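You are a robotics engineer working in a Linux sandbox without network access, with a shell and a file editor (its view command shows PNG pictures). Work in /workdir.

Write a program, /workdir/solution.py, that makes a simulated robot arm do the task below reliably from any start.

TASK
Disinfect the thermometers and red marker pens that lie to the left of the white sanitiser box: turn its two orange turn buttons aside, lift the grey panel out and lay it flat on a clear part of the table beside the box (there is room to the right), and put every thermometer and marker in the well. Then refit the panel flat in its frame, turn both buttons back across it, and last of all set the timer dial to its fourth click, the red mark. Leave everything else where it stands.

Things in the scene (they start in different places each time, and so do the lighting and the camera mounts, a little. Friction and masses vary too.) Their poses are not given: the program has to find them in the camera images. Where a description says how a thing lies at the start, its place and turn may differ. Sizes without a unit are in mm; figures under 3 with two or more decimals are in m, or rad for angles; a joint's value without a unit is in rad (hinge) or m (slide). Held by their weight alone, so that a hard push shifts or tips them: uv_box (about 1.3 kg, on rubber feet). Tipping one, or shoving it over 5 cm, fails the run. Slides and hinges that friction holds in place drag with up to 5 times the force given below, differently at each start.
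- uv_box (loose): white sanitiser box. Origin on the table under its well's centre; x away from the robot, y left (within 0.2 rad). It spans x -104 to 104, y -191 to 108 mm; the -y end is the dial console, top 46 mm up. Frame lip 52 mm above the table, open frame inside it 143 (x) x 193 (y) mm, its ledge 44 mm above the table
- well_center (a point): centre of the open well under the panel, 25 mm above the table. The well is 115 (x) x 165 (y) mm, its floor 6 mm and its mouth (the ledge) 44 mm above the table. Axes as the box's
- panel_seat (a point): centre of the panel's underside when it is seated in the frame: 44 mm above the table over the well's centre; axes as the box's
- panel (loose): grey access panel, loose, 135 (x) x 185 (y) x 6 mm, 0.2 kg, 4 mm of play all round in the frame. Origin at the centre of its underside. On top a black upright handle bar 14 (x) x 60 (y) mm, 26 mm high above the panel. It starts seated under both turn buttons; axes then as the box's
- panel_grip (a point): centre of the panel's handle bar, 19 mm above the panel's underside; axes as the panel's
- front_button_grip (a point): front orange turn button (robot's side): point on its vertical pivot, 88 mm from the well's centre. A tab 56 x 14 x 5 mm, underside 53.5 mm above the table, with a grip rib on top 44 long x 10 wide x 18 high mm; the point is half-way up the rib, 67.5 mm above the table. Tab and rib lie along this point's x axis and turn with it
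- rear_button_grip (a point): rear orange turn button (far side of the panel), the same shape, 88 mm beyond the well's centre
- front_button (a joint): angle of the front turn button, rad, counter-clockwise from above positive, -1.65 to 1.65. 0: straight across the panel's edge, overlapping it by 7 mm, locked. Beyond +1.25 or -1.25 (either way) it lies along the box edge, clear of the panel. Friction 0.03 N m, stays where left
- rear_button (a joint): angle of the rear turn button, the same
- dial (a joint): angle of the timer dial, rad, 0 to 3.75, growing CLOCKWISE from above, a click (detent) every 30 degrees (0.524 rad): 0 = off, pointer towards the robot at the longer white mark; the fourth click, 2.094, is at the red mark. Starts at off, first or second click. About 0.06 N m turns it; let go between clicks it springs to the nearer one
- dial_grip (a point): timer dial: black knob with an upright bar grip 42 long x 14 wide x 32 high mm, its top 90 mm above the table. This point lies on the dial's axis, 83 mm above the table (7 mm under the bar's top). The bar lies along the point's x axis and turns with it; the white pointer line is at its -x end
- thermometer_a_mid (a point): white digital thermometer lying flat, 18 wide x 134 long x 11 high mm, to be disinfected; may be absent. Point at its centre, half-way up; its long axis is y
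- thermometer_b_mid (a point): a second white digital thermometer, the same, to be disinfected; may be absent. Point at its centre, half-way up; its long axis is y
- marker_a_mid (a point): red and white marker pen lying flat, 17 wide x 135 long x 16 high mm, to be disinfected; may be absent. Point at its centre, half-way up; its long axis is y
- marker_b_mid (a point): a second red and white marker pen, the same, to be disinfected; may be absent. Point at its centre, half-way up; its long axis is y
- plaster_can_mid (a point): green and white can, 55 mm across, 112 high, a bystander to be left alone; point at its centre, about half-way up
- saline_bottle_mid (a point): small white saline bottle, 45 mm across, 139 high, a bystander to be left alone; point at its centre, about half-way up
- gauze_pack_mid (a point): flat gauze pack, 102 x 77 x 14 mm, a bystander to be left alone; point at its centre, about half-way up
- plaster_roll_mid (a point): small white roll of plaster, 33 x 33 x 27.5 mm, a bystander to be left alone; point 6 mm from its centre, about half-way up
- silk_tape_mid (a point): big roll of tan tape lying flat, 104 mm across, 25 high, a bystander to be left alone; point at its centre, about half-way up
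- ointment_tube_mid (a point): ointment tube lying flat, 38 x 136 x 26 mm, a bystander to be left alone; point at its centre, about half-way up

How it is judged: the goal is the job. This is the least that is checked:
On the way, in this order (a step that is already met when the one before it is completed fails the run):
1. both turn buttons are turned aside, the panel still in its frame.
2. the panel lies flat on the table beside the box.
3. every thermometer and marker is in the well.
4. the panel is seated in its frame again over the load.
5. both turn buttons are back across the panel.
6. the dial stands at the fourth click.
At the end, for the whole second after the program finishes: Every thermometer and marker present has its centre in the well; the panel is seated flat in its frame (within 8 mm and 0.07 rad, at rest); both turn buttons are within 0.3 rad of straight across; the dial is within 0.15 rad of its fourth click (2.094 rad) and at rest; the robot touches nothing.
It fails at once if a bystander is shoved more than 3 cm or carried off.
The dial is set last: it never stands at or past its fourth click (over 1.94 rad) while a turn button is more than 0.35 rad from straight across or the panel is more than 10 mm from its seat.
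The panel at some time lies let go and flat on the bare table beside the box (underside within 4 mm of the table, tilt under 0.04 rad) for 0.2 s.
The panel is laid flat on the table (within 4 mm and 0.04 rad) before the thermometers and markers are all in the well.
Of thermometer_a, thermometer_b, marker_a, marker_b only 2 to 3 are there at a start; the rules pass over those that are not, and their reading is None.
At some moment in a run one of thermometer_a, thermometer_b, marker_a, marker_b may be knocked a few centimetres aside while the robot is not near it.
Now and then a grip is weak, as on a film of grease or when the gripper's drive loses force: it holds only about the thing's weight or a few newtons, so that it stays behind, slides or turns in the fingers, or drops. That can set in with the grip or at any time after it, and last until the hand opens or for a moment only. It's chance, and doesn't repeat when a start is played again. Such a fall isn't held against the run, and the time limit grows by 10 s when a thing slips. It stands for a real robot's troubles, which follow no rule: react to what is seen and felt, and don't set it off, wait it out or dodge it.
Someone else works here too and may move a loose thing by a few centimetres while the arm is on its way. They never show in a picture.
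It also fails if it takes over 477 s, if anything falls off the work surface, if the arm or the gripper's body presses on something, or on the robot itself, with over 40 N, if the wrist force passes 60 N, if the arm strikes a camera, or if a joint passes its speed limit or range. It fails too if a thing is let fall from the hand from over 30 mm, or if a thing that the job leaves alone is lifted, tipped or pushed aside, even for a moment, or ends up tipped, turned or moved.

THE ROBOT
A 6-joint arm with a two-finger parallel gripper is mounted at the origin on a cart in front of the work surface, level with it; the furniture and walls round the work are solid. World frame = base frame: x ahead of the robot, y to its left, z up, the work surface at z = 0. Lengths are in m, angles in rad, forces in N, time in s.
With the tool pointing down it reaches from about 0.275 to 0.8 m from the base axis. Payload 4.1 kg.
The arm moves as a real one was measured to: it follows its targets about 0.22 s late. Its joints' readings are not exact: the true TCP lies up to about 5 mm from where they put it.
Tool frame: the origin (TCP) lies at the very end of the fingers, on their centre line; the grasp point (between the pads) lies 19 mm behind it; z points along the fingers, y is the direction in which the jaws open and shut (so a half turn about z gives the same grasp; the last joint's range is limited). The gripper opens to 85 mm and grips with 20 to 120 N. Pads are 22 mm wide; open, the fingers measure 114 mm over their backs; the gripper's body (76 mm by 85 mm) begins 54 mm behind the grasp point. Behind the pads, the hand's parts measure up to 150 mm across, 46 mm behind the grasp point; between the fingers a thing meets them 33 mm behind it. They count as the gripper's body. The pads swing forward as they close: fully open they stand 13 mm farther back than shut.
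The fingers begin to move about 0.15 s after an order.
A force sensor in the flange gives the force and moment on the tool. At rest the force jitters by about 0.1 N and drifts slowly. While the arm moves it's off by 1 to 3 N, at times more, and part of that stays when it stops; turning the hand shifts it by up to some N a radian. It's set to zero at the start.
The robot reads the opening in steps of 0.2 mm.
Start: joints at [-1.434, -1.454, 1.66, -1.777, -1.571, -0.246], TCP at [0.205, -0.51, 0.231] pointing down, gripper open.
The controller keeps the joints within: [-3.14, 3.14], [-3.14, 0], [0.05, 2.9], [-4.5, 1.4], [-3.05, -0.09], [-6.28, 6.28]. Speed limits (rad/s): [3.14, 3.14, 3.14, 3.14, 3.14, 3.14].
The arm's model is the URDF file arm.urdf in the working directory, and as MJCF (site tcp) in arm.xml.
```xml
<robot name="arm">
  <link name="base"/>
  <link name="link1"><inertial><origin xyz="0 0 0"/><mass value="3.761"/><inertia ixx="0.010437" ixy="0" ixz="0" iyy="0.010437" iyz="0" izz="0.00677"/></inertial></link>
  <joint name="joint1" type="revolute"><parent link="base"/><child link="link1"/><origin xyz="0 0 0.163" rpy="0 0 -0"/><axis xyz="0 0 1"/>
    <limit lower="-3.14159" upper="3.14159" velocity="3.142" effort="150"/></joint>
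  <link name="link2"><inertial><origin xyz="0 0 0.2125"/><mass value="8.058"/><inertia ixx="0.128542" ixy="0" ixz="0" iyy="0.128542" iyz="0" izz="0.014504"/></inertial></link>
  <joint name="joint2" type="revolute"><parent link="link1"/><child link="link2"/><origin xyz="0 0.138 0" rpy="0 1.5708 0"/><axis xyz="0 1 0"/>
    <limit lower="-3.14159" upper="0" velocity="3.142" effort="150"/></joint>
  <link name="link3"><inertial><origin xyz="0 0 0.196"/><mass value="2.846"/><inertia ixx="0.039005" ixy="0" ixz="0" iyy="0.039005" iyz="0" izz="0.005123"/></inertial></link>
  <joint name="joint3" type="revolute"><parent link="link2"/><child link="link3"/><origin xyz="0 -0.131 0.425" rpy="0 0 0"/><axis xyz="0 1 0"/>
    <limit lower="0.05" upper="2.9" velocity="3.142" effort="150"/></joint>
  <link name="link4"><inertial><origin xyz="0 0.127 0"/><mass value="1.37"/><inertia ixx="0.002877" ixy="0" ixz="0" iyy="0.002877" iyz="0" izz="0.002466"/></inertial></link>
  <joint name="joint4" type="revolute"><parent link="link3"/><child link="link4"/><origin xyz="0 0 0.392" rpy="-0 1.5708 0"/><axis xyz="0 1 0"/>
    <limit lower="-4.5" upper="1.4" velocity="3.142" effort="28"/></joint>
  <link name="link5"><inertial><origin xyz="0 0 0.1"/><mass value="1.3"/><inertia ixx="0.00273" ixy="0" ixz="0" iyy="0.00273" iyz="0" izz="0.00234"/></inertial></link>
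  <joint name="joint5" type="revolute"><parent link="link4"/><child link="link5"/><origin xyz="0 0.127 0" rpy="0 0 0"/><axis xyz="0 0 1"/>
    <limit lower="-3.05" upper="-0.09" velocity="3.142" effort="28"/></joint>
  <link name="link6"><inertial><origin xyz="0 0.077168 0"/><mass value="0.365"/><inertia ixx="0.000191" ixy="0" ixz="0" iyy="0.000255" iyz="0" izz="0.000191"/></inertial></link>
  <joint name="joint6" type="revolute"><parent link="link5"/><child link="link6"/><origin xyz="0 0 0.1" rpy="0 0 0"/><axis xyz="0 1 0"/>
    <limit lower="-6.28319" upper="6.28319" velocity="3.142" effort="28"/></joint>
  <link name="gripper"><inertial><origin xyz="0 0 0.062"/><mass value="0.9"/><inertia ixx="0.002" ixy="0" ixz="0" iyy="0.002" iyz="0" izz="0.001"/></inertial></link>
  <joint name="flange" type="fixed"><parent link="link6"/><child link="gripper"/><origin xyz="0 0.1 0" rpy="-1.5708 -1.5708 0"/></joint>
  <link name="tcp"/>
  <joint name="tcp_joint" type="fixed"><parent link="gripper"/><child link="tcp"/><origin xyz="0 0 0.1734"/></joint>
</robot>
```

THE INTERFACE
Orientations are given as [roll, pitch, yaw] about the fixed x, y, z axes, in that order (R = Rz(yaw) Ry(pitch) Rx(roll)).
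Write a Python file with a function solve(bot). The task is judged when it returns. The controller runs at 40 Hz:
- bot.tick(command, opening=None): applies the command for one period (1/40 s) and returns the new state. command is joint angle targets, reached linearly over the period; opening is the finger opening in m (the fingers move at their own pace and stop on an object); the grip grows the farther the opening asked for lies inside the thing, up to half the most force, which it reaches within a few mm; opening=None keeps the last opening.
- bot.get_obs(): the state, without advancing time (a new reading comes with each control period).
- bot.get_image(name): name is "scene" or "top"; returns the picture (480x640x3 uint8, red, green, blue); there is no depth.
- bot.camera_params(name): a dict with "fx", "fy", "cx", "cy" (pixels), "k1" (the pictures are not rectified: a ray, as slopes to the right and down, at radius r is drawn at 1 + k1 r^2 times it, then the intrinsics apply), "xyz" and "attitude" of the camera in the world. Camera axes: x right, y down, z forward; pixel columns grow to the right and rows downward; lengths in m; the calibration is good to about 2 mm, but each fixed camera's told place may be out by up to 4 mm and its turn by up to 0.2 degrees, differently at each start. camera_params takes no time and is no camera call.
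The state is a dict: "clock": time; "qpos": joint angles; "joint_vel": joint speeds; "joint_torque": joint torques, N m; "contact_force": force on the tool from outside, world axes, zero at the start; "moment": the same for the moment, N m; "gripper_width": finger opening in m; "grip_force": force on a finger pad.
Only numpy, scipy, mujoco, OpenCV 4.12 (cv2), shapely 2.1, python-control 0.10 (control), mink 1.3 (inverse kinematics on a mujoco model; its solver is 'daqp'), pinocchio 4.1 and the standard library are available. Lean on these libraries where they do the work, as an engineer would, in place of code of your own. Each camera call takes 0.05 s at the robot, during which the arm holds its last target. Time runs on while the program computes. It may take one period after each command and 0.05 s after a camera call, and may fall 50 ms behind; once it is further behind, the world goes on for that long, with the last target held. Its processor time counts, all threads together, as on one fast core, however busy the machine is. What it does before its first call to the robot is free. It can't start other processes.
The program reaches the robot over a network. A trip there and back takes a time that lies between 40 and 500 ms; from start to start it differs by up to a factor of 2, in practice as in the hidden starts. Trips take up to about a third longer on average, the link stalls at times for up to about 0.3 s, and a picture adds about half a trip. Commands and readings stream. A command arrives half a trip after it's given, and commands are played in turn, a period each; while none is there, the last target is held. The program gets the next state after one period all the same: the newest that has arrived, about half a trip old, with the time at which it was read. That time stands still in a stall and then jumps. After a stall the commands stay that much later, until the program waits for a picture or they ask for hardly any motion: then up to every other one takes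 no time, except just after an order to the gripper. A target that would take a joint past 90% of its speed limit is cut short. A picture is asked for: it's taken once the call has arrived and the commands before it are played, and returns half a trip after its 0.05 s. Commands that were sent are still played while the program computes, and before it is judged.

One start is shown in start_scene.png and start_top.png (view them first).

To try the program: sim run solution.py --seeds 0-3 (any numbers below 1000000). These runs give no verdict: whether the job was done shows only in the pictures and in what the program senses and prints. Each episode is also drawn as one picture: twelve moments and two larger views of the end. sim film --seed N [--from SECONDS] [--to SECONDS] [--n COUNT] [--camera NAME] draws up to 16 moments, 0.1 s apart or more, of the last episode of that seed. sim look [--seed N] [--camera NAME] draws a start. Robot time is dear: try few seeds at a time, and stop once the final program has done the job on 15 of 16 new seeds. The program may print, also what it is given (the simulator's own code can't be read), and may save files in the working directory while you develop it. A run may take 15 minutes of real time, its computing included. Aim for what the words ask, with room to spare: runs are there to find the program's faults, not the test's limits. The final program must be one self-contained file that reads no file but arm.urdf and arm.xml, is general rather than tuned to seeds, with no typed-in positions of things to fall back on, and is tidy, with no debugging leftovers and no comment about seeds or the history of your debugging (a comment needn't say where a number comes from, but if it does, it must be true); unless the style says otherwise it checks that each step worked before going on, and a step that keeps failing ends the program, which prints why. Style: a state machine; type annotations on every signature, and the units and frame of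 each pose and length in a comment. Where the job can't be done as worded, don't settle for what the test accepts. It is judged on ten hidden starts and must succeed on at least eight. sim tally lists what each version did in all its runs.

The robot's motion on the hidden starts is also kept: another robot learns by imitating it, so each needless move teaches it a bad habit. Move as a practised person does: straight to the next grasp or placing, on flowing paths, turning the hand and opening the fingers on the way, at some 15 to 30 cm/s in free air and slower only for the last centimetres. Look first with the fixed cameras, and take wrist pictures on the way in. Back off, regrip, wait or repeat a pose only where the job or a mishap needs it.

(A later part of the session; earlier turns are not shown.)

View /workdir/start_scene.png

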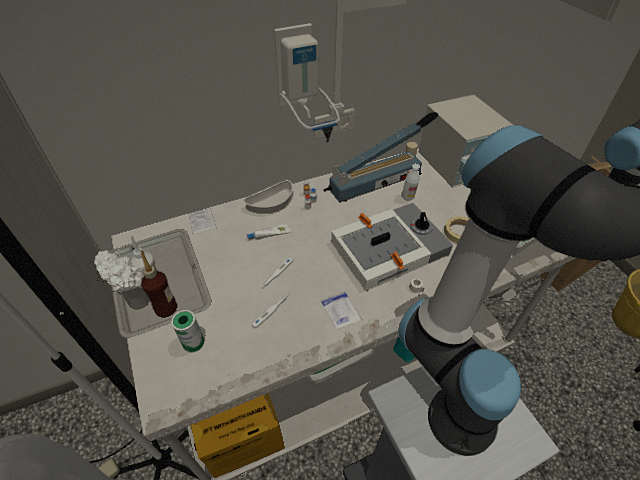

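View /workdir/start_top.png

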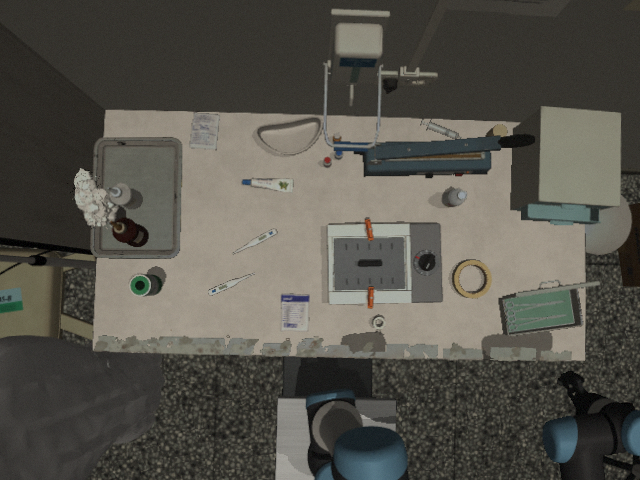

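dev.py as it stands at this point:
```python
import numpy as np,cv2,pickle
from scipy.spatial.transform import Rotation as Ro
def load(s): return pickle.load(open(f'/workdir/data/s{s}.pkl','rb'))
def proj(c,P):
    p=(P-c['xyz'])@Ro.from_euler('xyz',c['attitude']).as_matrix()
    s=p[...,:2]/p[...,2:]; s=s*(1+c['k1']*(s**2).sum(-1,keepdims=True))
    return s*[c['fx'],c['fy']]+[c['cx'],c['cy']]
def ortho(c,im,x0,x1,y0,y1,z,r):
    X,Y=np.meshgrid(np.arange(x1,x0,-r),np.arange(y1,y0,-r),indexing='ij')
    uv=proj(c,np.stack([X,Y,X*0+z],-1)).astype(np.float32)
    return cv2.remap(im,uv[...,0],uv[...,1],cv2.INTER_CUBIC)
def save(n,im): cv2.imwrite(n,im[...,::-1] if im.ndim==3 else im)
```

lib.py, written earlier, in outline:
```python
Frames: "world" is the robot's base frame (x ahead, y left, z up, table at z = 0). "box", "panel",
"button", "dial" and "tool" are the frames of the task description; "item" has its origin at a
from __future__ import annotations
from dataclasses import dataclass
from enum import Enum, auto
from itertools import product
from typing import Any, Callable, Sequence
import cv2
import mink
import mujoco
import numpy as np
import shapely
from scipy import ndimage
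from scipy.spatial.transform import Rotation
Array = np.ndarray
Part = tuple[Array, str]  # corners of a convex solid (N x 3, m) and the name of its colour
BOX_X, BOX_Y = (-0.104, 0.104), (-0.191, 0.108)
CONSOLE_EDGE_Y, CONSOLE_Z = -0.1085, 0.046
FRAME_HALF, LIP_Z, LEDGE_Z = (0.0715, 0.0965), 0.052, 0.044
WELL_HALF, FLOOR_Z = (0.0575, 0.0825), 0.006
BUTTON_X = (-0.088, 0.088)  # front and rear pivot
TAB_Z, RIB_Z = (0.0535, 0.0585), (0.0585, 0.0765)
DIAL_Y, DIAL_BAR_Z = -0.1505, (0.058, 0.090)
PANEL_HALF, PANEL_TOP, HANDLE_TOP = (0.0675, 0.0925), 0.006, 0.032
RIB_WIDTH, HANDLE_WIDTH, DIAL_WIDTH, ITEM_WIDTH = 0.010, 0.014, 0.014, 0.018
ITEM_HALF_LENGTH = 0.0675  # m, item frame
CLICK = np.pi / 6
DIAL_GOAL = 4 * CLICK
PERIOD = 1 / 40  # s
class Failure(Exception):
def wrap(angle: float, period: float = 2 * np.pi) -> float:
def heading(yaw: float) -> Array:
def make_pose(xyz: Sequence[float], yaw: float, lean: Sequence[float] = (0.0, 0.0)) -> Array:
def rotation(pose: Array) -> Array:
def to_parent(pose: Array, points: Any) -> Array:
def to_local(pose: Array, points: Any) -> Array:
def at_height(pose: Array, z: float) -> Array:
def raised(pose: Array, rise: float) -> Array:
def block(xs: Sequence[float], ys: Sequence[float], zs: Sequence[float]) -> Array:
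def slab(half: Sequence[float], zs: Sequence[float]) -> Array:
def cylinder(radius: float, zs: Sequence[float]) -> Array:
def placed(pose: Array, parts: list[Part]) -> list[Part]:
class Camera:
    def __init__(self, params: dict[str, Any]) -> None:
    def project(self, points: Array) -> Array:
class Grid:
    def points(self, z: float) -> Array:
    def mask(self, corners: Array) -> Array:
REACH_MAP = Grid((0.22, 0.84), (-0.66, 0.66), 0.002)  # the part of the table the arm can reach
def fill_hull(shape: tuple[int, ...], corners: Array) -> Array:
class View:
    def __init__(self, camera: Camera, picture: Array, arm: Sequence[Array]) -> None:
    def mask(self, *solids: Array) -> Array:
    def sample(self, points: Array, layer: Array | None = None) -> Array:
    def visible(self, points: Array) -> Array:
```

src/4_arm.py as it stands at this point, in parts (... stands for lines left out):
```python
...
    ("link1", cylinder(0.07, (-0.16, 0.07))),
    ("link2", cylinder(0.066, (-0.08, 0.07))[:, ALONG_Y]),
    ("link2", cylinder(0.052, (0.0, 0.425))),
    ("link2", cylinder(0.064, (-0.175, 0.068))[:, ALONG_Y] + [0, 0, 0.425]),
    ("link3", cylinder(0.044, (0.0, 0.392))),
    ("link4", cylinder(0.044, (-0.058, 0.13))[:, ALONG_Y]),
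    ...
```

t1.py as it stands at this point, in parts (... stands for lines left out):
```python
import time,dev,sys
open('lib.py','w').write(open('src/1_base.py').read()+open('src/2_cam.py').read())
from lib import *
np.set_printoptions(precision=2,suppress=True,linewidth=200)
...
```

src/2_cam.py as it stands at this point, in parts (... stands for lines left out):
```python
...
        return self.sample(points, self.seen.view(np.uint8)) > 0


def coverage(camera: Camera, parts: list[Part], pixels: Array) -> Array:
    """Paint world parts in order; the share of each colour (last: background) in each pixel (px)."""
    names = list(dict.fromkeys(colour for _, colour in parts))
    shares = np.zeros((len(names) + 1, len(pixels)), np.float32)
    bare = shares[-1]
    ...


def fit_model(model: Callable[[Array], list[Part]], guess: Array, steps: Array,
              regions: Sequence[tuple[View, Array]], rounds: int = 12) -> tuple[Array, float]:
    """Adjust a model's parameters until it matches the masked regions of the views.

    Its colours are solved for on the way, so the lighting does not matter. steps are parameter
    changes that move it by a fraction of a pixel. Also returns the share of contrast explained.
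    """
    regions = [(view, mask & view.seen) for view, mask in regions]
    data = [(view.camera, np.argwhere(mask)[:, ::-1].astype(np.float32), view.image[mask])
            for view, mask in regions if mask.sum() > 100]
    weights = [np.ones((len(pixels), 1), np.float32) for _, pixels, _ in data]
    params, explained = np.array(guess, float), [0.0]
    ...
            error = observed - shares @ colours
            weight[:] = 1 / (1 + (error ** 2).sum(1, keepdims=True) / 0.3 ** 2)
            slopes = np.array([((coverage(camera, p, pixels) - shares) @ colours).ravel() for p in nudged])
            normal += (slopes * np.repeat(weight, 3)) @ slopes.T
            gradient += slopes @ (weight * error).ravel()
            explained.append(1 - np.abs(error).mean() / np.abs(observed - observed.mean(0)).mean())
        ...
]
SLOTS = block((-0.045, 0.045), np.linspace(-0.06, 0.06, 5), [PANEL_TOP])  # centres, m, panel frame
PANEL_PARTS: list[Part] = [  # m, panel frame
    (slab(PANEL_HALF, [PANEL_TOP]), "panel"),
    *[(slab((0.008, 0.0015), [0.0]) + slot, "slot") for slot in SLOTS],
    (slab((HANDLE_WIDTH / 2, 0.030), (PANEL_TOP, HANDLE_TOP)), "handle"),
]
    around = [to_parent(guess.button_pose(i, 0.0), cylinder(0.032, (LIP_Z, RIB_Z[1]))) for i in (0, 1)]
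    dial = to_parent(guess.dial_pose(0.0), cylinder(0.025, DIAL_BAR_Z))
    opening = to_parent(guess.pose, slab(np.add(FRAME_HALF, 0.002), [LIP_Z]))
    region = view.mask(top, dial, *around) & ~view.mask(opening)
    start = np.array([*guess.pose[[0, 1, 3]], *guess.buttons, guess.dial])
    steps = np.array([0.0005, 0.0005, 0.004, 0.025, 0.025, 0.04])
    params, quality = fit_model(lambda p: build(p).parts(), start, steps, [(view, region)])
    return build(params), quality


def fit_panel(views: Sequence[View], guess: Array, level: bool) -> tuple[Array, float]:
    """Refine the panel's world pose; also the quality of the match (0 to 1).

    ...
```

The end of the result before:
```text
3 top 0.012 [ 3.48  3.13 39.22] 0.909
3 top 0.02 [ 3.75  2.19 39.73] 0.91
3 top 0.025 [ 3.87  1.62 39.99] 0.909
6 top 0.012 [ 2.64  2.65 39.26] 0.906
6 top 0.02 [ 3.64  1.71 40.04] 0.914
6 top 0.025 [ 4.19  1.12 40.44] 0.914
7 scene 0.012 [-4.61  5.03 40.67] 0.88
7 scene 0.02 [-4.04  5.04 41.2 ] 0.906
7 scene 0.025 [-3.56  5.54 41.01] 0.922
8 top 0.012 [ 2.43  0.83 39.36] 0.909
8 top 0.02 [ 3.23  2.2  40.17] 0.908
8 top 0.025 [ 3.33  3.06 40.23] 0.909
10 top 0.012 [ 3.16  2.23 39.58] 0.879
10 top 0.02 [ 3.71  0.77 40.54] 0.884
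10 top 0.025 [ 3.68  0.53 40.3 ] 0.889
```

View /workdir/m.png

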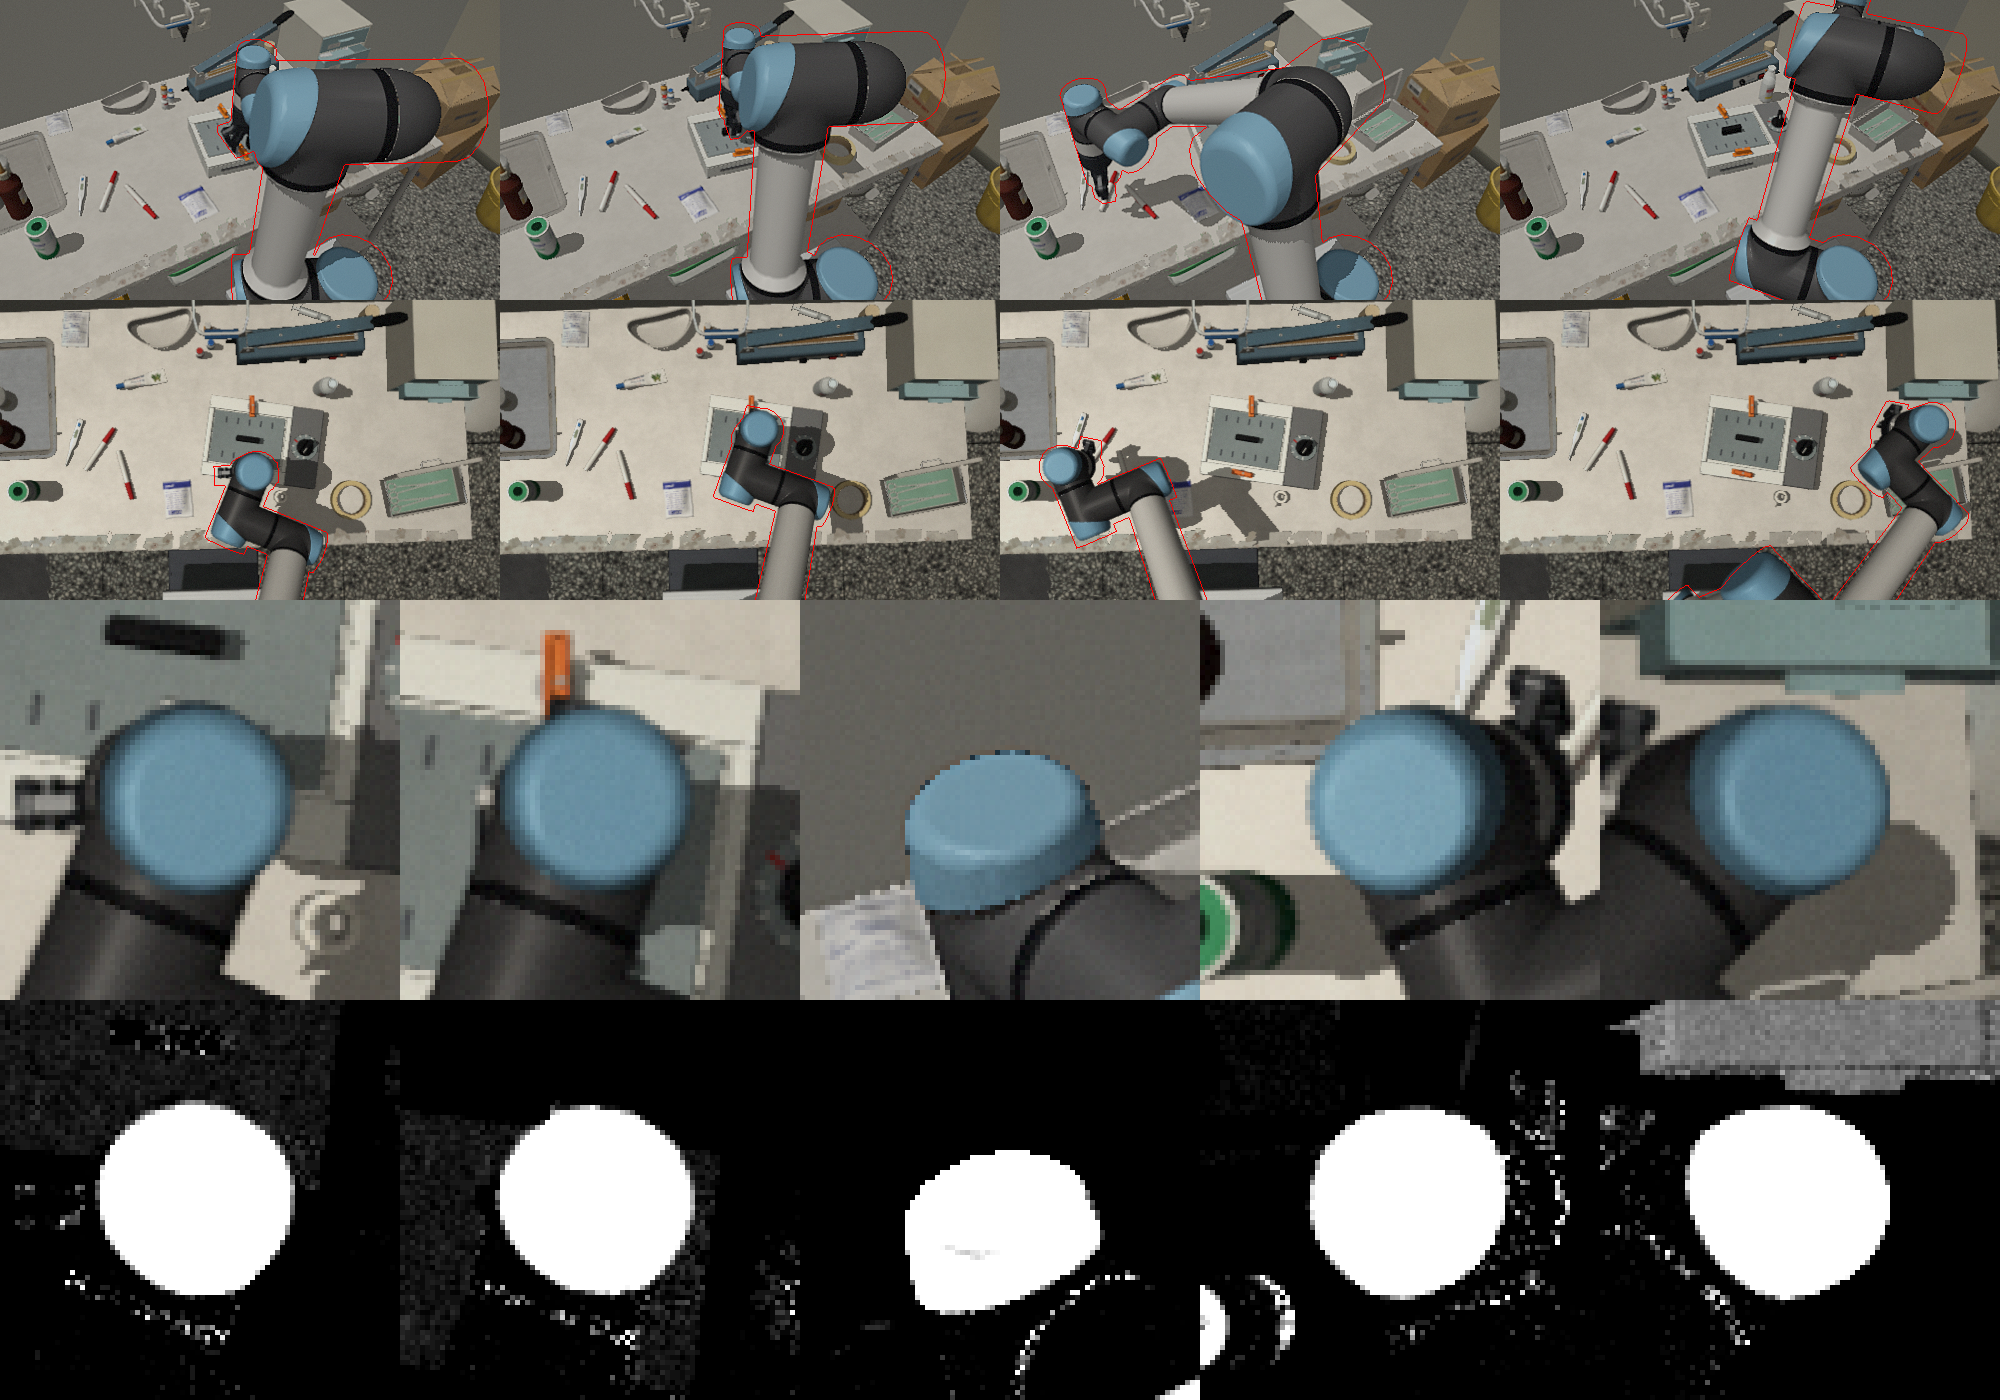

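```bash
cd /workdir; python3 - <<'E'
p='src/4_arm.py';s=open(p).read()
s=s.replace('(-0.175, 0.068)','(-0.16, 0.068)')
open(p,'w').write(s)
p='src/2_cam.py';s=open(p).read()
s=s.replace('''

def coverage(''','''
    def scan(self, layer: Array, pattern: Array, pose: Array, reach: float, step: float,
             turns: Sequence[float], score: Callable[[Array], Array]) -> tuple[Array, float]:
        """The best-scoring world pose, and its score, within reach (m) and turns (rad) of a pose.

        pattern holds points (m, the thing's frame); score gets the layer's values there, one
        entry per trial position, NaN where the arm is in the way.
        """
        layer = layer.copy()
        layer[~self.seen] = np.nan
        offsets = np.arange(-reach, reach + step / 2, step)
        shifts = block(offsets, offsets, [0.0])
        moves = np.float32(self.camera.project(pose[:3] + shifts) - self.camera.project(pose[:3]))
        best, best_score = pose, -np.inf
        for turn in turns:
            turned = pose + make_pose([0, 0, 0], turn)
            pixels = np.float32(self.camera.project(to_parent(turned, pattern))).reshape(-1, 2)
            values = cv2.remap(layer, moves[:, None] + pixels, None, cv2.INTER_LINEAR)
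            scores = score(values.reshape(len(moves), *pattern.shape[:-1], *layer.shape[2:]))
            index = np.nan_to_num(scores, nan=-9.0).argmax()
            if scores[index] > best_score:
                best, best_score = turned + make_pose(shifts[index], 0.0), float(scores[index])
        return best, best_score


def coverage(''',1)
s=s.replace('regions: Sequence[tuple[View, Array]], rounds: int = 12)','regions: Sequence[tuple[Camera, Array, Array]], rounds: int = 10)')
s=s.replace('until it matches the masked regions of the views.','until it matches regions given as camera, image and mask.')
s=s.replace('''    regions = [(view, mask & view.seen) for view, mask in regions]
    data = [(view.camera, np.argwhere(mask)[:, ::-1].astype(np.float32), view.image[mask])
            for view, mask in regions if mask.sum() > 100]''','''    data = [(camera, np.argwhere(mask)[:, ::-1].astype(np.float32), image[mask])
            for camera, image, mask in regions if mask.sum() > 100]''')
s=s.replace('np.repeat(weight, 3)','np.repeat(weight, observed.shape[1])')
s=s.replace('& ~view.mask(opening)','& ~view.mask(opening) & view.seen').replace('[(view, region)])','[(view.camera, view.image, region)])')
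s=s[:s.index('def fit_panel')]+'''def dark_marks(view: View, size: int) -> Array:
    """Brightness relative to the surroundings: marks under size (px) stay dark, shadows vanish."""
    grey = view.image.mean(-1)
    surroundings = cv2.morphologyEx(cv2.blur(grey, (3, 3)), cv2.MORPH_CLOSE, np.ones((size, size), np.uint8))
    return np.minimum(grey / (surroundings + 1e-3), 1.05)


def scan_panel(view: View, guess: Array, reach: float, turn: float) -> tuple[Array, float]:
    """Coarse world pose of the panel within reach (m) and turn (rad) of a guess.

    Also returns how many slots were recognised there.
    """
    strokes = np.array([block((-0.004, 0.004), [y], [0.0]) for y in (-0.007, 0.0, 0.007)])
    pattern = SLOTS[:, None, None] + strokes

    def slots_seen(light: Array) -> Array:
        depth = np.minimum(light[:, :, 0], light[:, :, 2]) - light[:, :, 1]
        depth -= 0.5 * np.abs(light[:, :, 0] - light[:, :, 2])
        return np.nansum(np.tanh(np.maximum(np.minimum(depth[..., 0], depth[..., 1]), 0) / 0.1) * 1.3 - 0.3, 1)

    light = np.log(cv2.GaussianBlur(view.image.mean(-1), (0, 0), 0.5) + 0.05)
    turns = np.linspace(-turn, turn, 2 * int(turn / 0.025) + 1)
    return view.scan(light, pattern, guess, reach, 0.002, turns, slots_seen)


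def fit_panel(views: Sequence[View], guess: Array, free: Sequence[int]) -> tuple[Array, float]:
    """Refine the free entries of the panel's world pose; also the quality of the match (0 to 1)."""
    def build(params: Array) -> Array:
        pose = guess.copy()
        pose[free] = params
        return pose

    steps = np.array([0.0005, 0.0005, 0.0005, 0.007, 0.01, 0.01])
    face = to_parent(guess, slab(np.subtract(PANEL_HALF, (0.008, 0.018)), [PANEL_TOP]))
    regions = [(view.camera, dark_marks(view, 15)[..., None], view.mask(face) & view.seen) for view in views]
    params, quality = fit_model(lambda p: placed(build(p), PANEL_PARTS), guess[free], steps[free], regions)
    return build(params), quality


def cap_offset(view: View, cap: Array) -> Array:
    """How far (m, world) the arm's blue wrist cap appears from the solid (m, world) it should fill."""
    red, _, blue = np.moveaxis(view.image, -1, 0)
    blueness = np.clip(((blue - red) / (blue + red + 0.05) - 0.08) / 0.12, 0, 1)
    region = view.mask(np.vstack([cap + shift for shift in slab((0.014, 0.014), [0.0])]))
    shift, quality = fit_model(lambda p: [(cap + [*p, 0.0], "blue")], np.zeros(2), np.full(2, 0.0004),
                               [(view.camera, blueness[..., None], region)], rounds=30)
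    if quality < 0.6:
        raise Failure("the top camera cannot be aligned with the arm: the wrist cap is not recognised")
    return np.array([*shift, 0.0])


'''
s=s.replace('''    (slab(PANEL_HALF, [PANEL_TOP]), "panel"),\n''','')
open(p,'w').write(s)
E
cat > src/3_items.py <<'E'
# ------------------------------------------------------------ finding the items and clear table

CAP_X, KEY_X, DISPLAY_X = 0.0445, 0.0515, 0.026  # marker's cap, thermometer's key and display; m, item frame
CAN_RADIUS, CAN_HEIGHT = 0.0275, 0.112  # m


@dataclass(eq=False)
class Item:
    """A thermometer or a marker."""

    kind: str
    pose: Array  # world, m and rad

    def axis(self) -> Array:
        """Its two ends (m, world)."""
        return to_parent(self.pose, block((-ITEM_HALF_LENGTH, ITEM_HALF_LENGTH), [0.0], [0.0]))


def colour_peaks(view: View, layer: Array, z: float, blur: float, level: float) -> Array:
    """World points (m) at height z (m) where the layer, smoothed over blur (m), peaks above a level."""
    points = REACH_MAP.points(z)
    smooth = cv2.GaussianBlur(view.sample(points, layer * view.seen), (0, 0), blur / REACH_MAP.cell)
    return points[(smooth == cv2.dilate(smooth, np.ones((13, 13), np.uint8))) & (smooth > level)]


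def patch(x: float, y: float, length: float, width: float) -> Array:
    """Nine sample points (m) spread over a level rectangle centred on x, y (m)."""
    spread = np.array([-0.5, 0.0, 0.5])
    return block(x + length * spread, y + width * spread, [0.0])


def find_markers(view: View, z: float, wanted: Callable[[Array], bool]) -> list[Item]:
    """Markers with their axis at height z (m) whose red cap is at a wanted world point (m)."""
    red, green, blue = np.moveaxis(view.image, -1, 0)
    redness = np.clip((red - green - 2 * np.maximum(green - blue, 0)) / (red + 0.08), 0, 0.6)
    pattern = np.array([patch(x, 0, 0.012, 0.008) for x in (-0.015, 0.0, 0.015)]
                       + [patch(x, y, 0.014, 0.003) for x in (-0.014, 0.014) for y in (-0.0105, 0.0105)]
                       + [patch(x, 0, 0.004, 0.008) for x in (-0.027, 0.027)])

    def cap_score(values: Array) -> Array:
        means = values.mean(2)
        return (means[:, :3].min(1) + means[:, :3].mean(1)) / 2 - means[:, 3:].mean(1)

    def barrel_score(cap: Array) -> float:
        """How well a light barrel continues behind the cap, which is wider on that side."""
        across = np.linspace(-0.014, 0.014, 15)
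        strip = block(np.linspace(-0.105, -0.03, 16), across, [0.0]).reshape(16, -1, 3)
        light = np.log(view.sample(to_parent(cap, strip)).mean(-1) + 0.05)
        profile = np.median(light - light[:, 5:10].mean(1, keepdims=True), axis=0)
        edges = np.clip([-profile[:6].min(), -profile[9:].min()], 0, 0.15)
        width = view.sample(to_parent(cap, block(np.linspace(-0.018, -0.008, 5), across, [0.0])), redness)
        return edges.min() + edges.mean() + 3 * width.mean()

    markers: list[Item] = []
    for peak in filter(wanted, colour_peaks(view, redness, z, 0.009, 0.17)):
        cap, _ = view.scan(redness, pattern, make_pose(peak, 0.0), 0.009, 0.003, np.arange(0, np.pi, 0.13), cap_score)
        cap, score = view.scan(redness, pattern, cap, 0.003, 0.00075, np.arange(-0.12, 0.13, 0.02), cap_score)
        if score > 0.24:
            cap = max(cap, cap + make_pose([0, 0, 0], np.pi), key=barrel_score)
            centre = to_parent(cap, [-CAP_X, 0, 0])
            if all(np.linalg.norm(centre - other.pose[:3]) > 0.012 for other in markers):
                markers.append(Item("marker", make_pose(centre, cap[3])))
        DBG.append(('m',score,barrel_score(cap)-barrel_score(cap + make_pose([0, 0, 0], np.pi)),*cap[:2]))
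    return markers


def find_thermometers(view: View, z: float, wanted: Callable[[Array], bool]) -> list[Item]:
    """Thermometers with their face at height z (m) whose blue key is at a wanted world point (m)."""
    red, green, blue = np.moveaxis(np.log(view.image + 0.05), -1, 0)
    layers = np.dstack([blue - red, green - blue, blue, green - red])
    display = DISPLAY_X - KEY_X
    pattern = np.array([patch(0, 0, 0.005, 0.003), patch(0, 0.010, 0.008, 0), patch(0, -0.010, 0.008, 0),
                        patch(0.011, 0, 0.002, 0.004), patch(display, 0, 0.018, 0.005),
                        patch(display - 0.023, 0, 0.012, 0.004),
                        patch(display, 0.0068, 0.02, 0), patch(display, -0.0068, 0.02, 0)])

    def key_score(means: Array) -> Array:
        return means[:, 0, 0] - means[:, 1:5, 0].max(1)

    def display_score(means: Array) -> Array:
        green_tint = means[:, 4, 1] - means[:, 5:, 1].mean(1)
        return 2 * green_tint + np.minimum(means[:, 5, 2] - means[:, 4, 2], 0.25)

    def score(values: Array) -> Array:
        means = values.mean(2)
        return means[:, 0, 0] + display_score(means)

    spots = layers[..., 0] - cv2.medianBlur(cv2.blur(layers[..., 0], (9, 9)), 3)
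    thermometers = []
    for peak in filter(wanted, colour_peaks(view, spots * (view.image[..., 2] > 0.2), z, 0.002, 0.16)):
        key, _ = view.scan(layers, pattern, make_pose(peak, 0.0), 0.0015, 0.00075, np.arange(0, 2 * np.pi, 0.04), score)
        means = view.sample(to_parent(key, pattern), layers).mean(1)[None]
        DBG.append(('t',key_score(means)[0],display_score(means)[0],*key[:2],means[0,0,3]/means[0,0,0],means[0,4,1]-means[0,5:,1].mean()))
        if key_score(means)[0] > 0.2 and display_score(means)[0] > 0.25:
            thermometers.append(Item("thermometer", make_pose(to_parent(key, [-KEY_X, 0, 0]), key[3])))
    return thermometers


def find_items(view: View, wanted: Callable[[Array], bool], support: float = 0.0) -> list[Item]:
    """Items lying at height support (m) whose coloured end is at a wanted world point (m)."""
    return find_markers(view, support + 0.009, wanted) + find_thermometers(view, support + 0.010, wanted)


def find_cans(view: View) -> Array:
    """Centres (m, world) of the bright green can lids in a picture from above."""
    red, green, blue = np.moveaxis(view.image, -1, 0)
    lid = ((green > 1.6 * red) & (green > 1.2 * blue) & (green > 0.3)) * green
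    return colour_peaks(view, lid, CAN_HEIGHT, 0.02, 0.1)


def clutter_map(view: View) -> Array:
    """The cells of REACH_MAP that do not show plain table."""
    points = REACH_MAP.points(0.0)
    colours = cv2.GaussianBlur(view.sample(points), (0, 0), 0.8)
    x, y = points[..., 0], points[..., 1]
    basis = np.dstack([np.ones_like(x), x, y, x * x, x * y, y * y, y ** 3]).astype(np.float32)
    rough = cv2.morphologyEx(colours.mean(-1), cv2.MORPH_GRADIENT, np.ones((3, 3), np.uint8)) > 0.06
    table = np.ones_like(colours)
    for tolerance in (0.2, 0.1, 0.06):
        plain = (~rough & (np.abs(colours - table).max(-1) < tolerance))[::4, ::4]
        table = basis @ np.linalg.lstsq(basis[::4, ::4][plain], colours[::4, ::4][plain], rcond=None)[0]
    clutter = rough | (np.abs(colours - table).max(-1) > 0.1) | ~view.visible(points)
    labels, _ = ndimage.label(clutter)
    return clutter & (np.bincount(labels.ravel()) > 20)[labels]


def clearance_map(clutter: Array) -> Array:
    """Distance (m) from each cell of REACH_MAP to the nearest cluttered one."""
    return cv2.distanceTransform(np.uint8(~clutter), cv2.DIST_L2, 5) * REACH_MAP.cell


def choose_panel_spot(clutter: Array, box: Box) -> tuple[Array, float]:
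    """World pose for the panel on clear table to the right of the box, and its clearance (m)."""
    footprint = to_parent(box.pose, block(BOX_X, BOX_Y, [0.0]))
    clearance = clearance_map(clutter | REACH_MAP.mask(footprint))[::2, ::2]
    centres = REACH_MAP.points(0.0)[::2, ::2]
    radius = np.linalg.norm(centres, axis=-1)
    allowed = (to_local(box.pose, centres)[..., 1] < 0) & (radius > 0.35) & (radius < 0.76)
    cells = np.argwhere(allowed & (clearance > PANEL_HALF[0] - 0.01))
    if not len(cells):
        return box.pose, 0.0
    distance = np.linalg.norm(centres[tuple(cells.T)] - box.pose[:3], axis=1)
    outline = shapely.box(-PANEL_HALF[0], -PANEL_HALF[1], *PANEL_HALF).segmentize(0.008)
    rim = np.pad(shapely.get_coordinates(outline), ((0, 0), (0, 1)))
    face = np.vstack([rim * scale for scale in (1.0, 0.85, 0.7)])
    options = []
    for turn in np.linspace(-np.pi / 2, np.pi / 2, 31):
        offsets = to_parent(make_pose([0, 0, 0], box.pose[3] + turn), face)[:, :2] / (2 * REACH_MAP.cell)
        under = cells[:, None] + np.round(offsets).astype(int)
        room = clearance.take(np.ravel_multi_index(under.T, clearance.shape, mode="clip")).min(0)
        merit = np.minimum(room, 0.03) + 2 * np.minimum(room, 0.012) - 0.08 * distance - 0.008 * abs(turn)
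        i = merit.argmax()
        options.append((merit[i], make_pose(centres[tuple(cells[i])], box.pose[3] + turn), float(room[i])))
    return max(options, key=lambda option: option[0])[1:]


DBG=[]
E
cat > t3.py <<'E'
import dev,os,sys,time
os.system('cat src/[1-4]*.py > lib.py')
from lib import *
import matplotlib.pyplot as P
np.set_printoptions(precision=2,suppress=True,linewidth=200)
out=[]
for s in list(range(20))+list(range(100,160)):
    d=dev.load(s if s<100 else 3)
    if s>=100: d['top']=[cv2.imread(f'data/top{s}.png')[...,::-1].copy()]
    v=View(Camera(d['cam']['top']),d['top'][0],[]); b=search_box(v); b,q=fit_box(v,b)
    w=lambda p:to_local(b.pose,p)[1]>0 and .27<p[0]<.78
    t0=time.process_time();it=find_items(v,w);t1=time.process_time(); cl=clutter_map(v);t2=time.process_time(); sp,room=choose_panel_spot(cl,b);t3=time.process_time()
    pp,ns=scan_panel(v,b.seat(),.05,.3);t4=time.process_time()
    e=''
    if s<100:
        i2=find_items(View(Camera(d['cam']['scene']),d['scene'][0],[]),w); e=[len(i2)]+[(lambda j:round(float(wrap(j.pose[3]-i.pose[3])),2))(min(i2,key=lambda j:np.linalg.norm(j.pose[:2]-i.pose[:2]))) for i in it]
    print(s,len(it),e,'room %.0f'%(room*1e3),len(find_cans(v)),np.array([q,ns,t1-t0,t2-t1,t3-t2,t4-t3]))
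    im=(v.sample(REACH_MAP.points(0.))*190).clip(0,255).astype('u1'); cv2.drawContours(im,cv2.findContours(cl.astype('u1')*(np.arange(cl.shape[1])<330).astype('u1'),1,1)[0],-1,(255,0,255))
    px=lambda p:tuple(int(a) for a in ((p[1]+.66)/.002,(p[0]-.22)/.002))
    for i in it: cv2.polylines(im,[np.array([px(p) for p in to_parent(i.pose,slab((.072,.016),[0]))])[[0,1,3,2]]],True,(0,150,0) if i.kind=='marker' else (0,0,255),1)
    cv2.polylines(im,[np.array([px(p) for p in to_parent(sp,slab(PANEL_HALF,[0]))])[[0,1,3,2]]],True,(255,255,0),2)
    im=cv2.resize(im[::-1,::-1],None,fx=.76,fy=.76,interpolation=cv2.INTER_AREA);cv2.putText(im,str(s),(5,20),0,.7,(255,255,0),2);out.append(im)
for k in range(2): dev.save(f'o{k}.png',np.vstack([np.hstack(out[i:i+4]) for i in range(40*k,40*k+40,4)]))
f,a=P.subplots(1,3,figsize=(18,6));m=np.array([x[1:] for x in DBG if x[0]=='m']);t=np.array([x[1:] for x in DBG if x[0]=='t'])
a[0].plot(m[:,0],m[:,1],'.');a[1].plot(t[:,0],t[:,1],'.');k=t[:,0]>.15;a[2].scatter(t[k,4],t[k,5],c=t[k,0]);P.savefig('m.png')
E
wait; sleep 45; ls data/top* | wc -l; OMP_NUM_THREADS=1 python3 t3.py
```

View /workdir/m.png

View /workdir/o0.png

```text
23
0 5 [4, 0.02, 2.08, 0.0, -2.13, -0.04] room 32 1 [0.89 9.9  0.64 0.11 0.15 0.13]
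1 5 [4, 0.04, -0.06, -2.6, 0.0, -1.88] room 20 1 [0.86 9.41 0.67 0.11 0.19 0.12]
2 5 [6, 0.02, 0.03, -2.56, 0.56, 0.0] room 22 1 [0.84 9.91 0.62 0.12 0.09 0.11]
3 9 [6, -0.02, 0.0, -0.08, 2.92, 0.52, -2.48, 0.04, -2.17, -1.08] room 31 1 [0.82 9.97 0.64 0.12 0.35 0.12]
4 5 [3, 0.02, 0.04, 1.76, 2.87, -0.68] room 30 1 [0.84 9.96 0.59 0.1  0.4  0.12]
5 7 [5, 0.0, -2.36, 0.52, -2.48, -0.04, -0.0, -1.12] room 30 1 [0.82 9.84 0.67 0.12 0.2  0.11]
6 3 [4, 0.02, 0.0, -0.64] room 30 1 [0.8  9.87 0.34 0.12 0.28 0.1 ]
7 7 [5, 0.02, -0.02, 0.56, 2.88, 3.0, 0.56, 0.0] room 30 1 [0.88 9.96 0.71 0.12 0.15 0.11]
8 6 [4, 0.0, 0.04, 0.52, 1.56, -0.04, -0.36] room 30 1 [0.83 9.81 0.59 0.1  0.11 0.11]
9 6 [6, 0.02, -2.24, 0.0, 0.12, 0.0, -1.0] room 24 1 [0.76 9.9  0.6  0.12 0.15 0.12]
10 3 [3, 0.03, 0.0, 0.0] room 25 1 [0.84 9.25 0.37 0.11 0.11 0.12]
11 6 [7, 0.03, 0.04, 1.4, 2.0, -0.04, -0.04] room 0 1 [0.78 9.81 0.6  0.12 0.09 0.12]
12 5 [4, 0.06, -2.04, 0.0, 0.52, -0.44] room 30 1 [0.87 9.91 0.56 0.1  0.3  0.1 ]
13 4 [6, 0.02, -2.04, 0.0, 0.0] room 20 1 [0.87 9.62 0.42 0.12 0.35 0.14]
14 5 [4, 0.0, 0.0, -0.04, -0.71, 2.36] room 22 1 [0.83 9.95 0.63 0.12 0.11 0.11]
15 4 [5, -0.02, 0.07, 0.0, -1.48] room 29 1 [0.77 9.6  0.43 0.12 0.19 0.1 ]
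16 5 [6, 0.02, 0.0, 0.56, 0.0, -0.44] room 26 1 [0.81 9.92 0.59 0.1  0.27 0.12]
17 4 [6, 0.11, -0.04, 0.0, -0.4] room 30 1 [0.86 9.89 0.48 0.12 0.19 0.11]
18 4 [3, -0.01, 0.32, -0.04, 0.0] room 29 1 [0.86 9.82 0.57 0.12 0.2  0.13]
19 2 [6, 0.04, -0.04] room 26 1 [0.86 9.73 0.45 0.11 0.11 0.1 ]
100 4  room 24 1 [0.86 9.56 0.39 0.1  0.13 0.11]
101 6  room 6 1 [0.85 9.84 0.69 0.11 0.05 0.1 ]
102 4  room 28 1 [0.87 9.84 0.34 0.11 0.12 0.11]
103 8  room 21 1 [0.87 9.92 0.7  0.12 0.09 0.12]
104 5  room 30 1 [0.85 9.47 0.64 0.1  0.14 0.1 ]
105 5  room 22 1 [0.85 9.82 0.38 0.12 0.14 0.12]
106 7  room 0 1 [0.84 9.6  0.68 0.12 0.02 0.12]
107 5  room 24 1 [0.8  9.92 0.64 0.1  0.1  0.12]
108 7  room 30 1 [0.88 9.68 0.69 0.12 0.13 0.11]
109 5  room 30 1 [0.83 9.85 0.73 0.1  0.17 0.13]
110 6  room 14 1 [0.78 9.96 0.69 0.12 0.07 0.12]
111 6  room 0 1 [0.66 8.38 0.65 0.11 0.02 0.11]
112 4  room 22 1 [0.87 9.8  0.69 0.11 0.2  0.1 ]
113 2  room 14 1 [0.84 9.69 0.32 0.12 0.27 0.12]
114 7  room 16 1 [0.82 9.68 0.63 0.11 0.21 0.12]
115 4  room 0 1 [0.88 9.76 0.52 0.13 0.04 0.12]
116 3  room 30 1 [0.84 8.96 0.39 0.12 0.22 0.12]
117 7  room 30 1 [0.66 9.88 0.71 0.11 0.15 0.13]
118 6  room 14 1 [0.87 9.89 0.65 0.11 0.14 0.1 ]
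119 2  room 30 1 [0.85 9.54 0.41 0.11 0.31 0.12]
120 7  room 26 1 [0.8  9.94 0.69 0.11 0.18 0.11]
121 3  room 30 1 [0.87 8.43 0.4  0.11 0.18 0.11]
122 2  room 30 1 [0.86 9.29 0.44 0.11 0.27 0.1 ]
123 7  room 0 1 [0.72 9.85 0.67 0.11 0.03 0.12]
124 4  room 24 1 [0.86 9.87 0.65 0.12 0.13 0.15]
125 4  room 30 1 [0.89 9.54 0.46 0.11 0.18 0.12]
126 6  room 30 1 [0.85 9.86 0.78 0.12 0.39 0.11]
127 2  room 30 1 [0.9  9.69 0.39 0.12 0.32 0.1 ]
128 6  room 30 1 [0.87 9.92 0.57 0.12 0.14 0.11]
129 8  room 27 1 [0.8  9.81 0.59 0.1  0.15 0.11]
130 7  room 0 1 [0.79 9.75 0.68 0.11 0.04 0.11]
131 4  room 30 1 [0.74 9.91 0.55 0.12 0.2  0.11]
132 7  room 0 1 [0.82 7.95 0.54 0.11 0.02 0.13]
133 3  room 23 1 [0.82 9.84 0.44 0.11 0.14 0.11]
134 4  room 30 1 [0.84 9.94 0.57 0.11 0.22 0.12]
135 4  room 30 1 [0.82 9.18 0.4  0.11 0.16 0.1 ]
136 4  room 31 1 [0.84 9.65 0.52 0.11 0.16 0.13]
137 4  room 12 1 [ 0.23 -0.4   0.46  0.12  0.13  0.1 ]
138 3  room 24 1 [0.89 9.42 0.44 0.11 0.12 0.1 ]
139 7  room 25 1 [0.87 9.66 0.44 0.12 0.11 0.13]
140 5  room 15 1 [0.85 8.57 0.79 0.1  0.08 0.12]
141 8  room 30 1 [0.84 9.7  0.7  0.12 0.17 0.12]
142 4  room 32 1 [0.87 9.54 0.36 0.1  0.17 0.1 ]
143 4  room 32 1 [0.88 9.85 0.3  0.1  0.28 0.12]
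[ WARN:0@85.586] global loadsave.cpp:275 findDecoder imread_('data/top144.png'): can't open/read file: check file path/integrity
Traceback (most recent call last):
  File "/workdir/t3.py", line 9, in <module>
    if s>=100: d['top']=[cv2.imread(f'data/top{s}.png')[...,::-1].copy()]
                         ~~~~~~~~~~~~~~~~~~~~~~~~~~~~~~^^^^^^^^^^
TypeError: 'NoneType' object is not subscriptable
```

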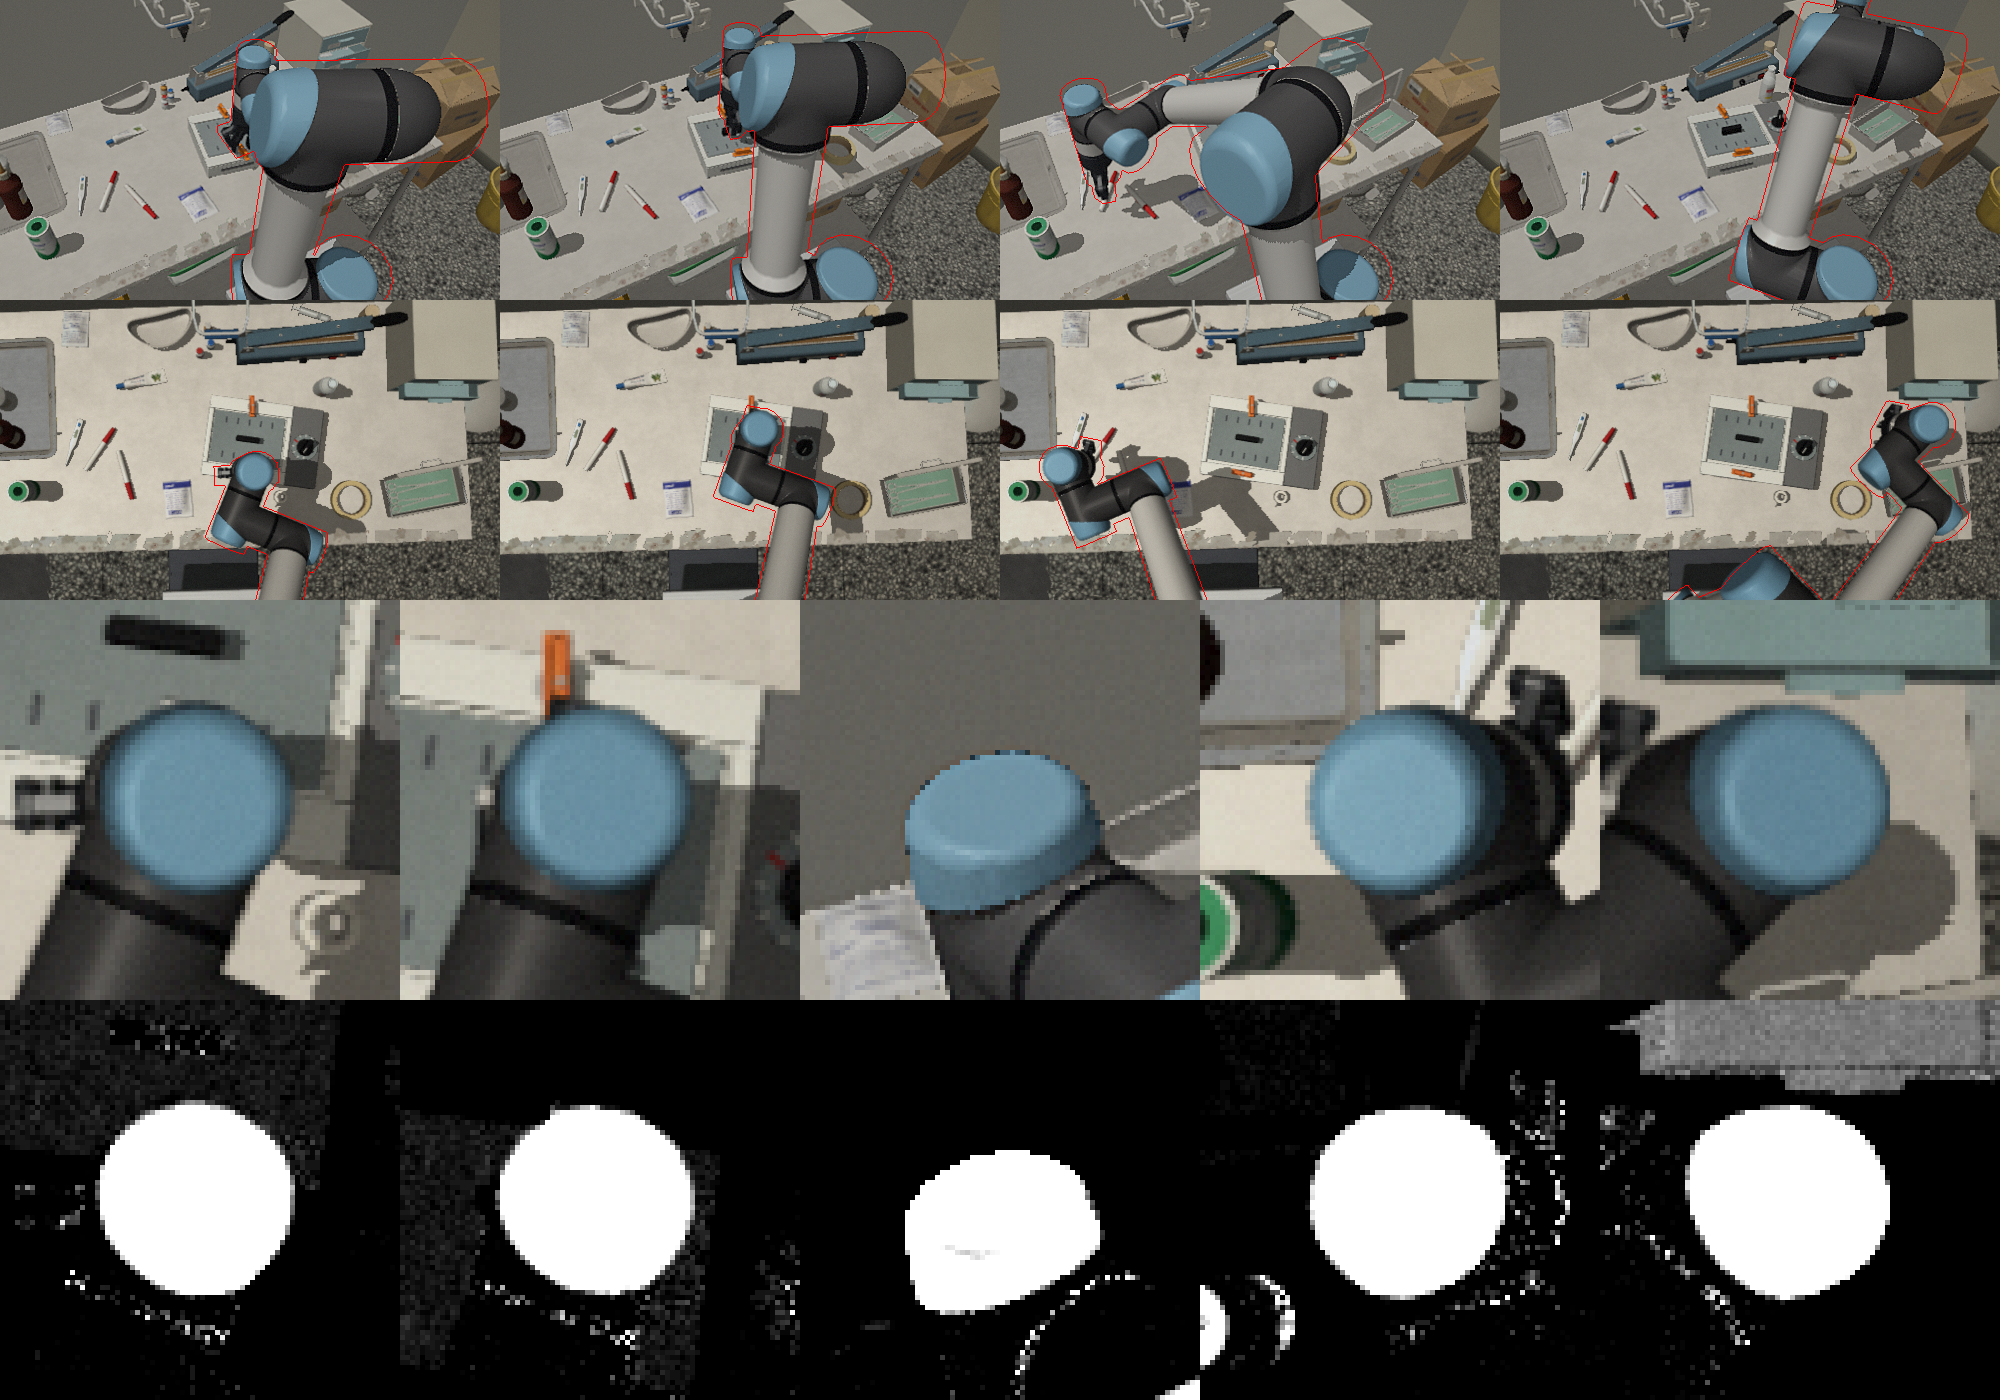

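```text
The path /workdir/o0.png does not exist. Please provide a valid path.
```

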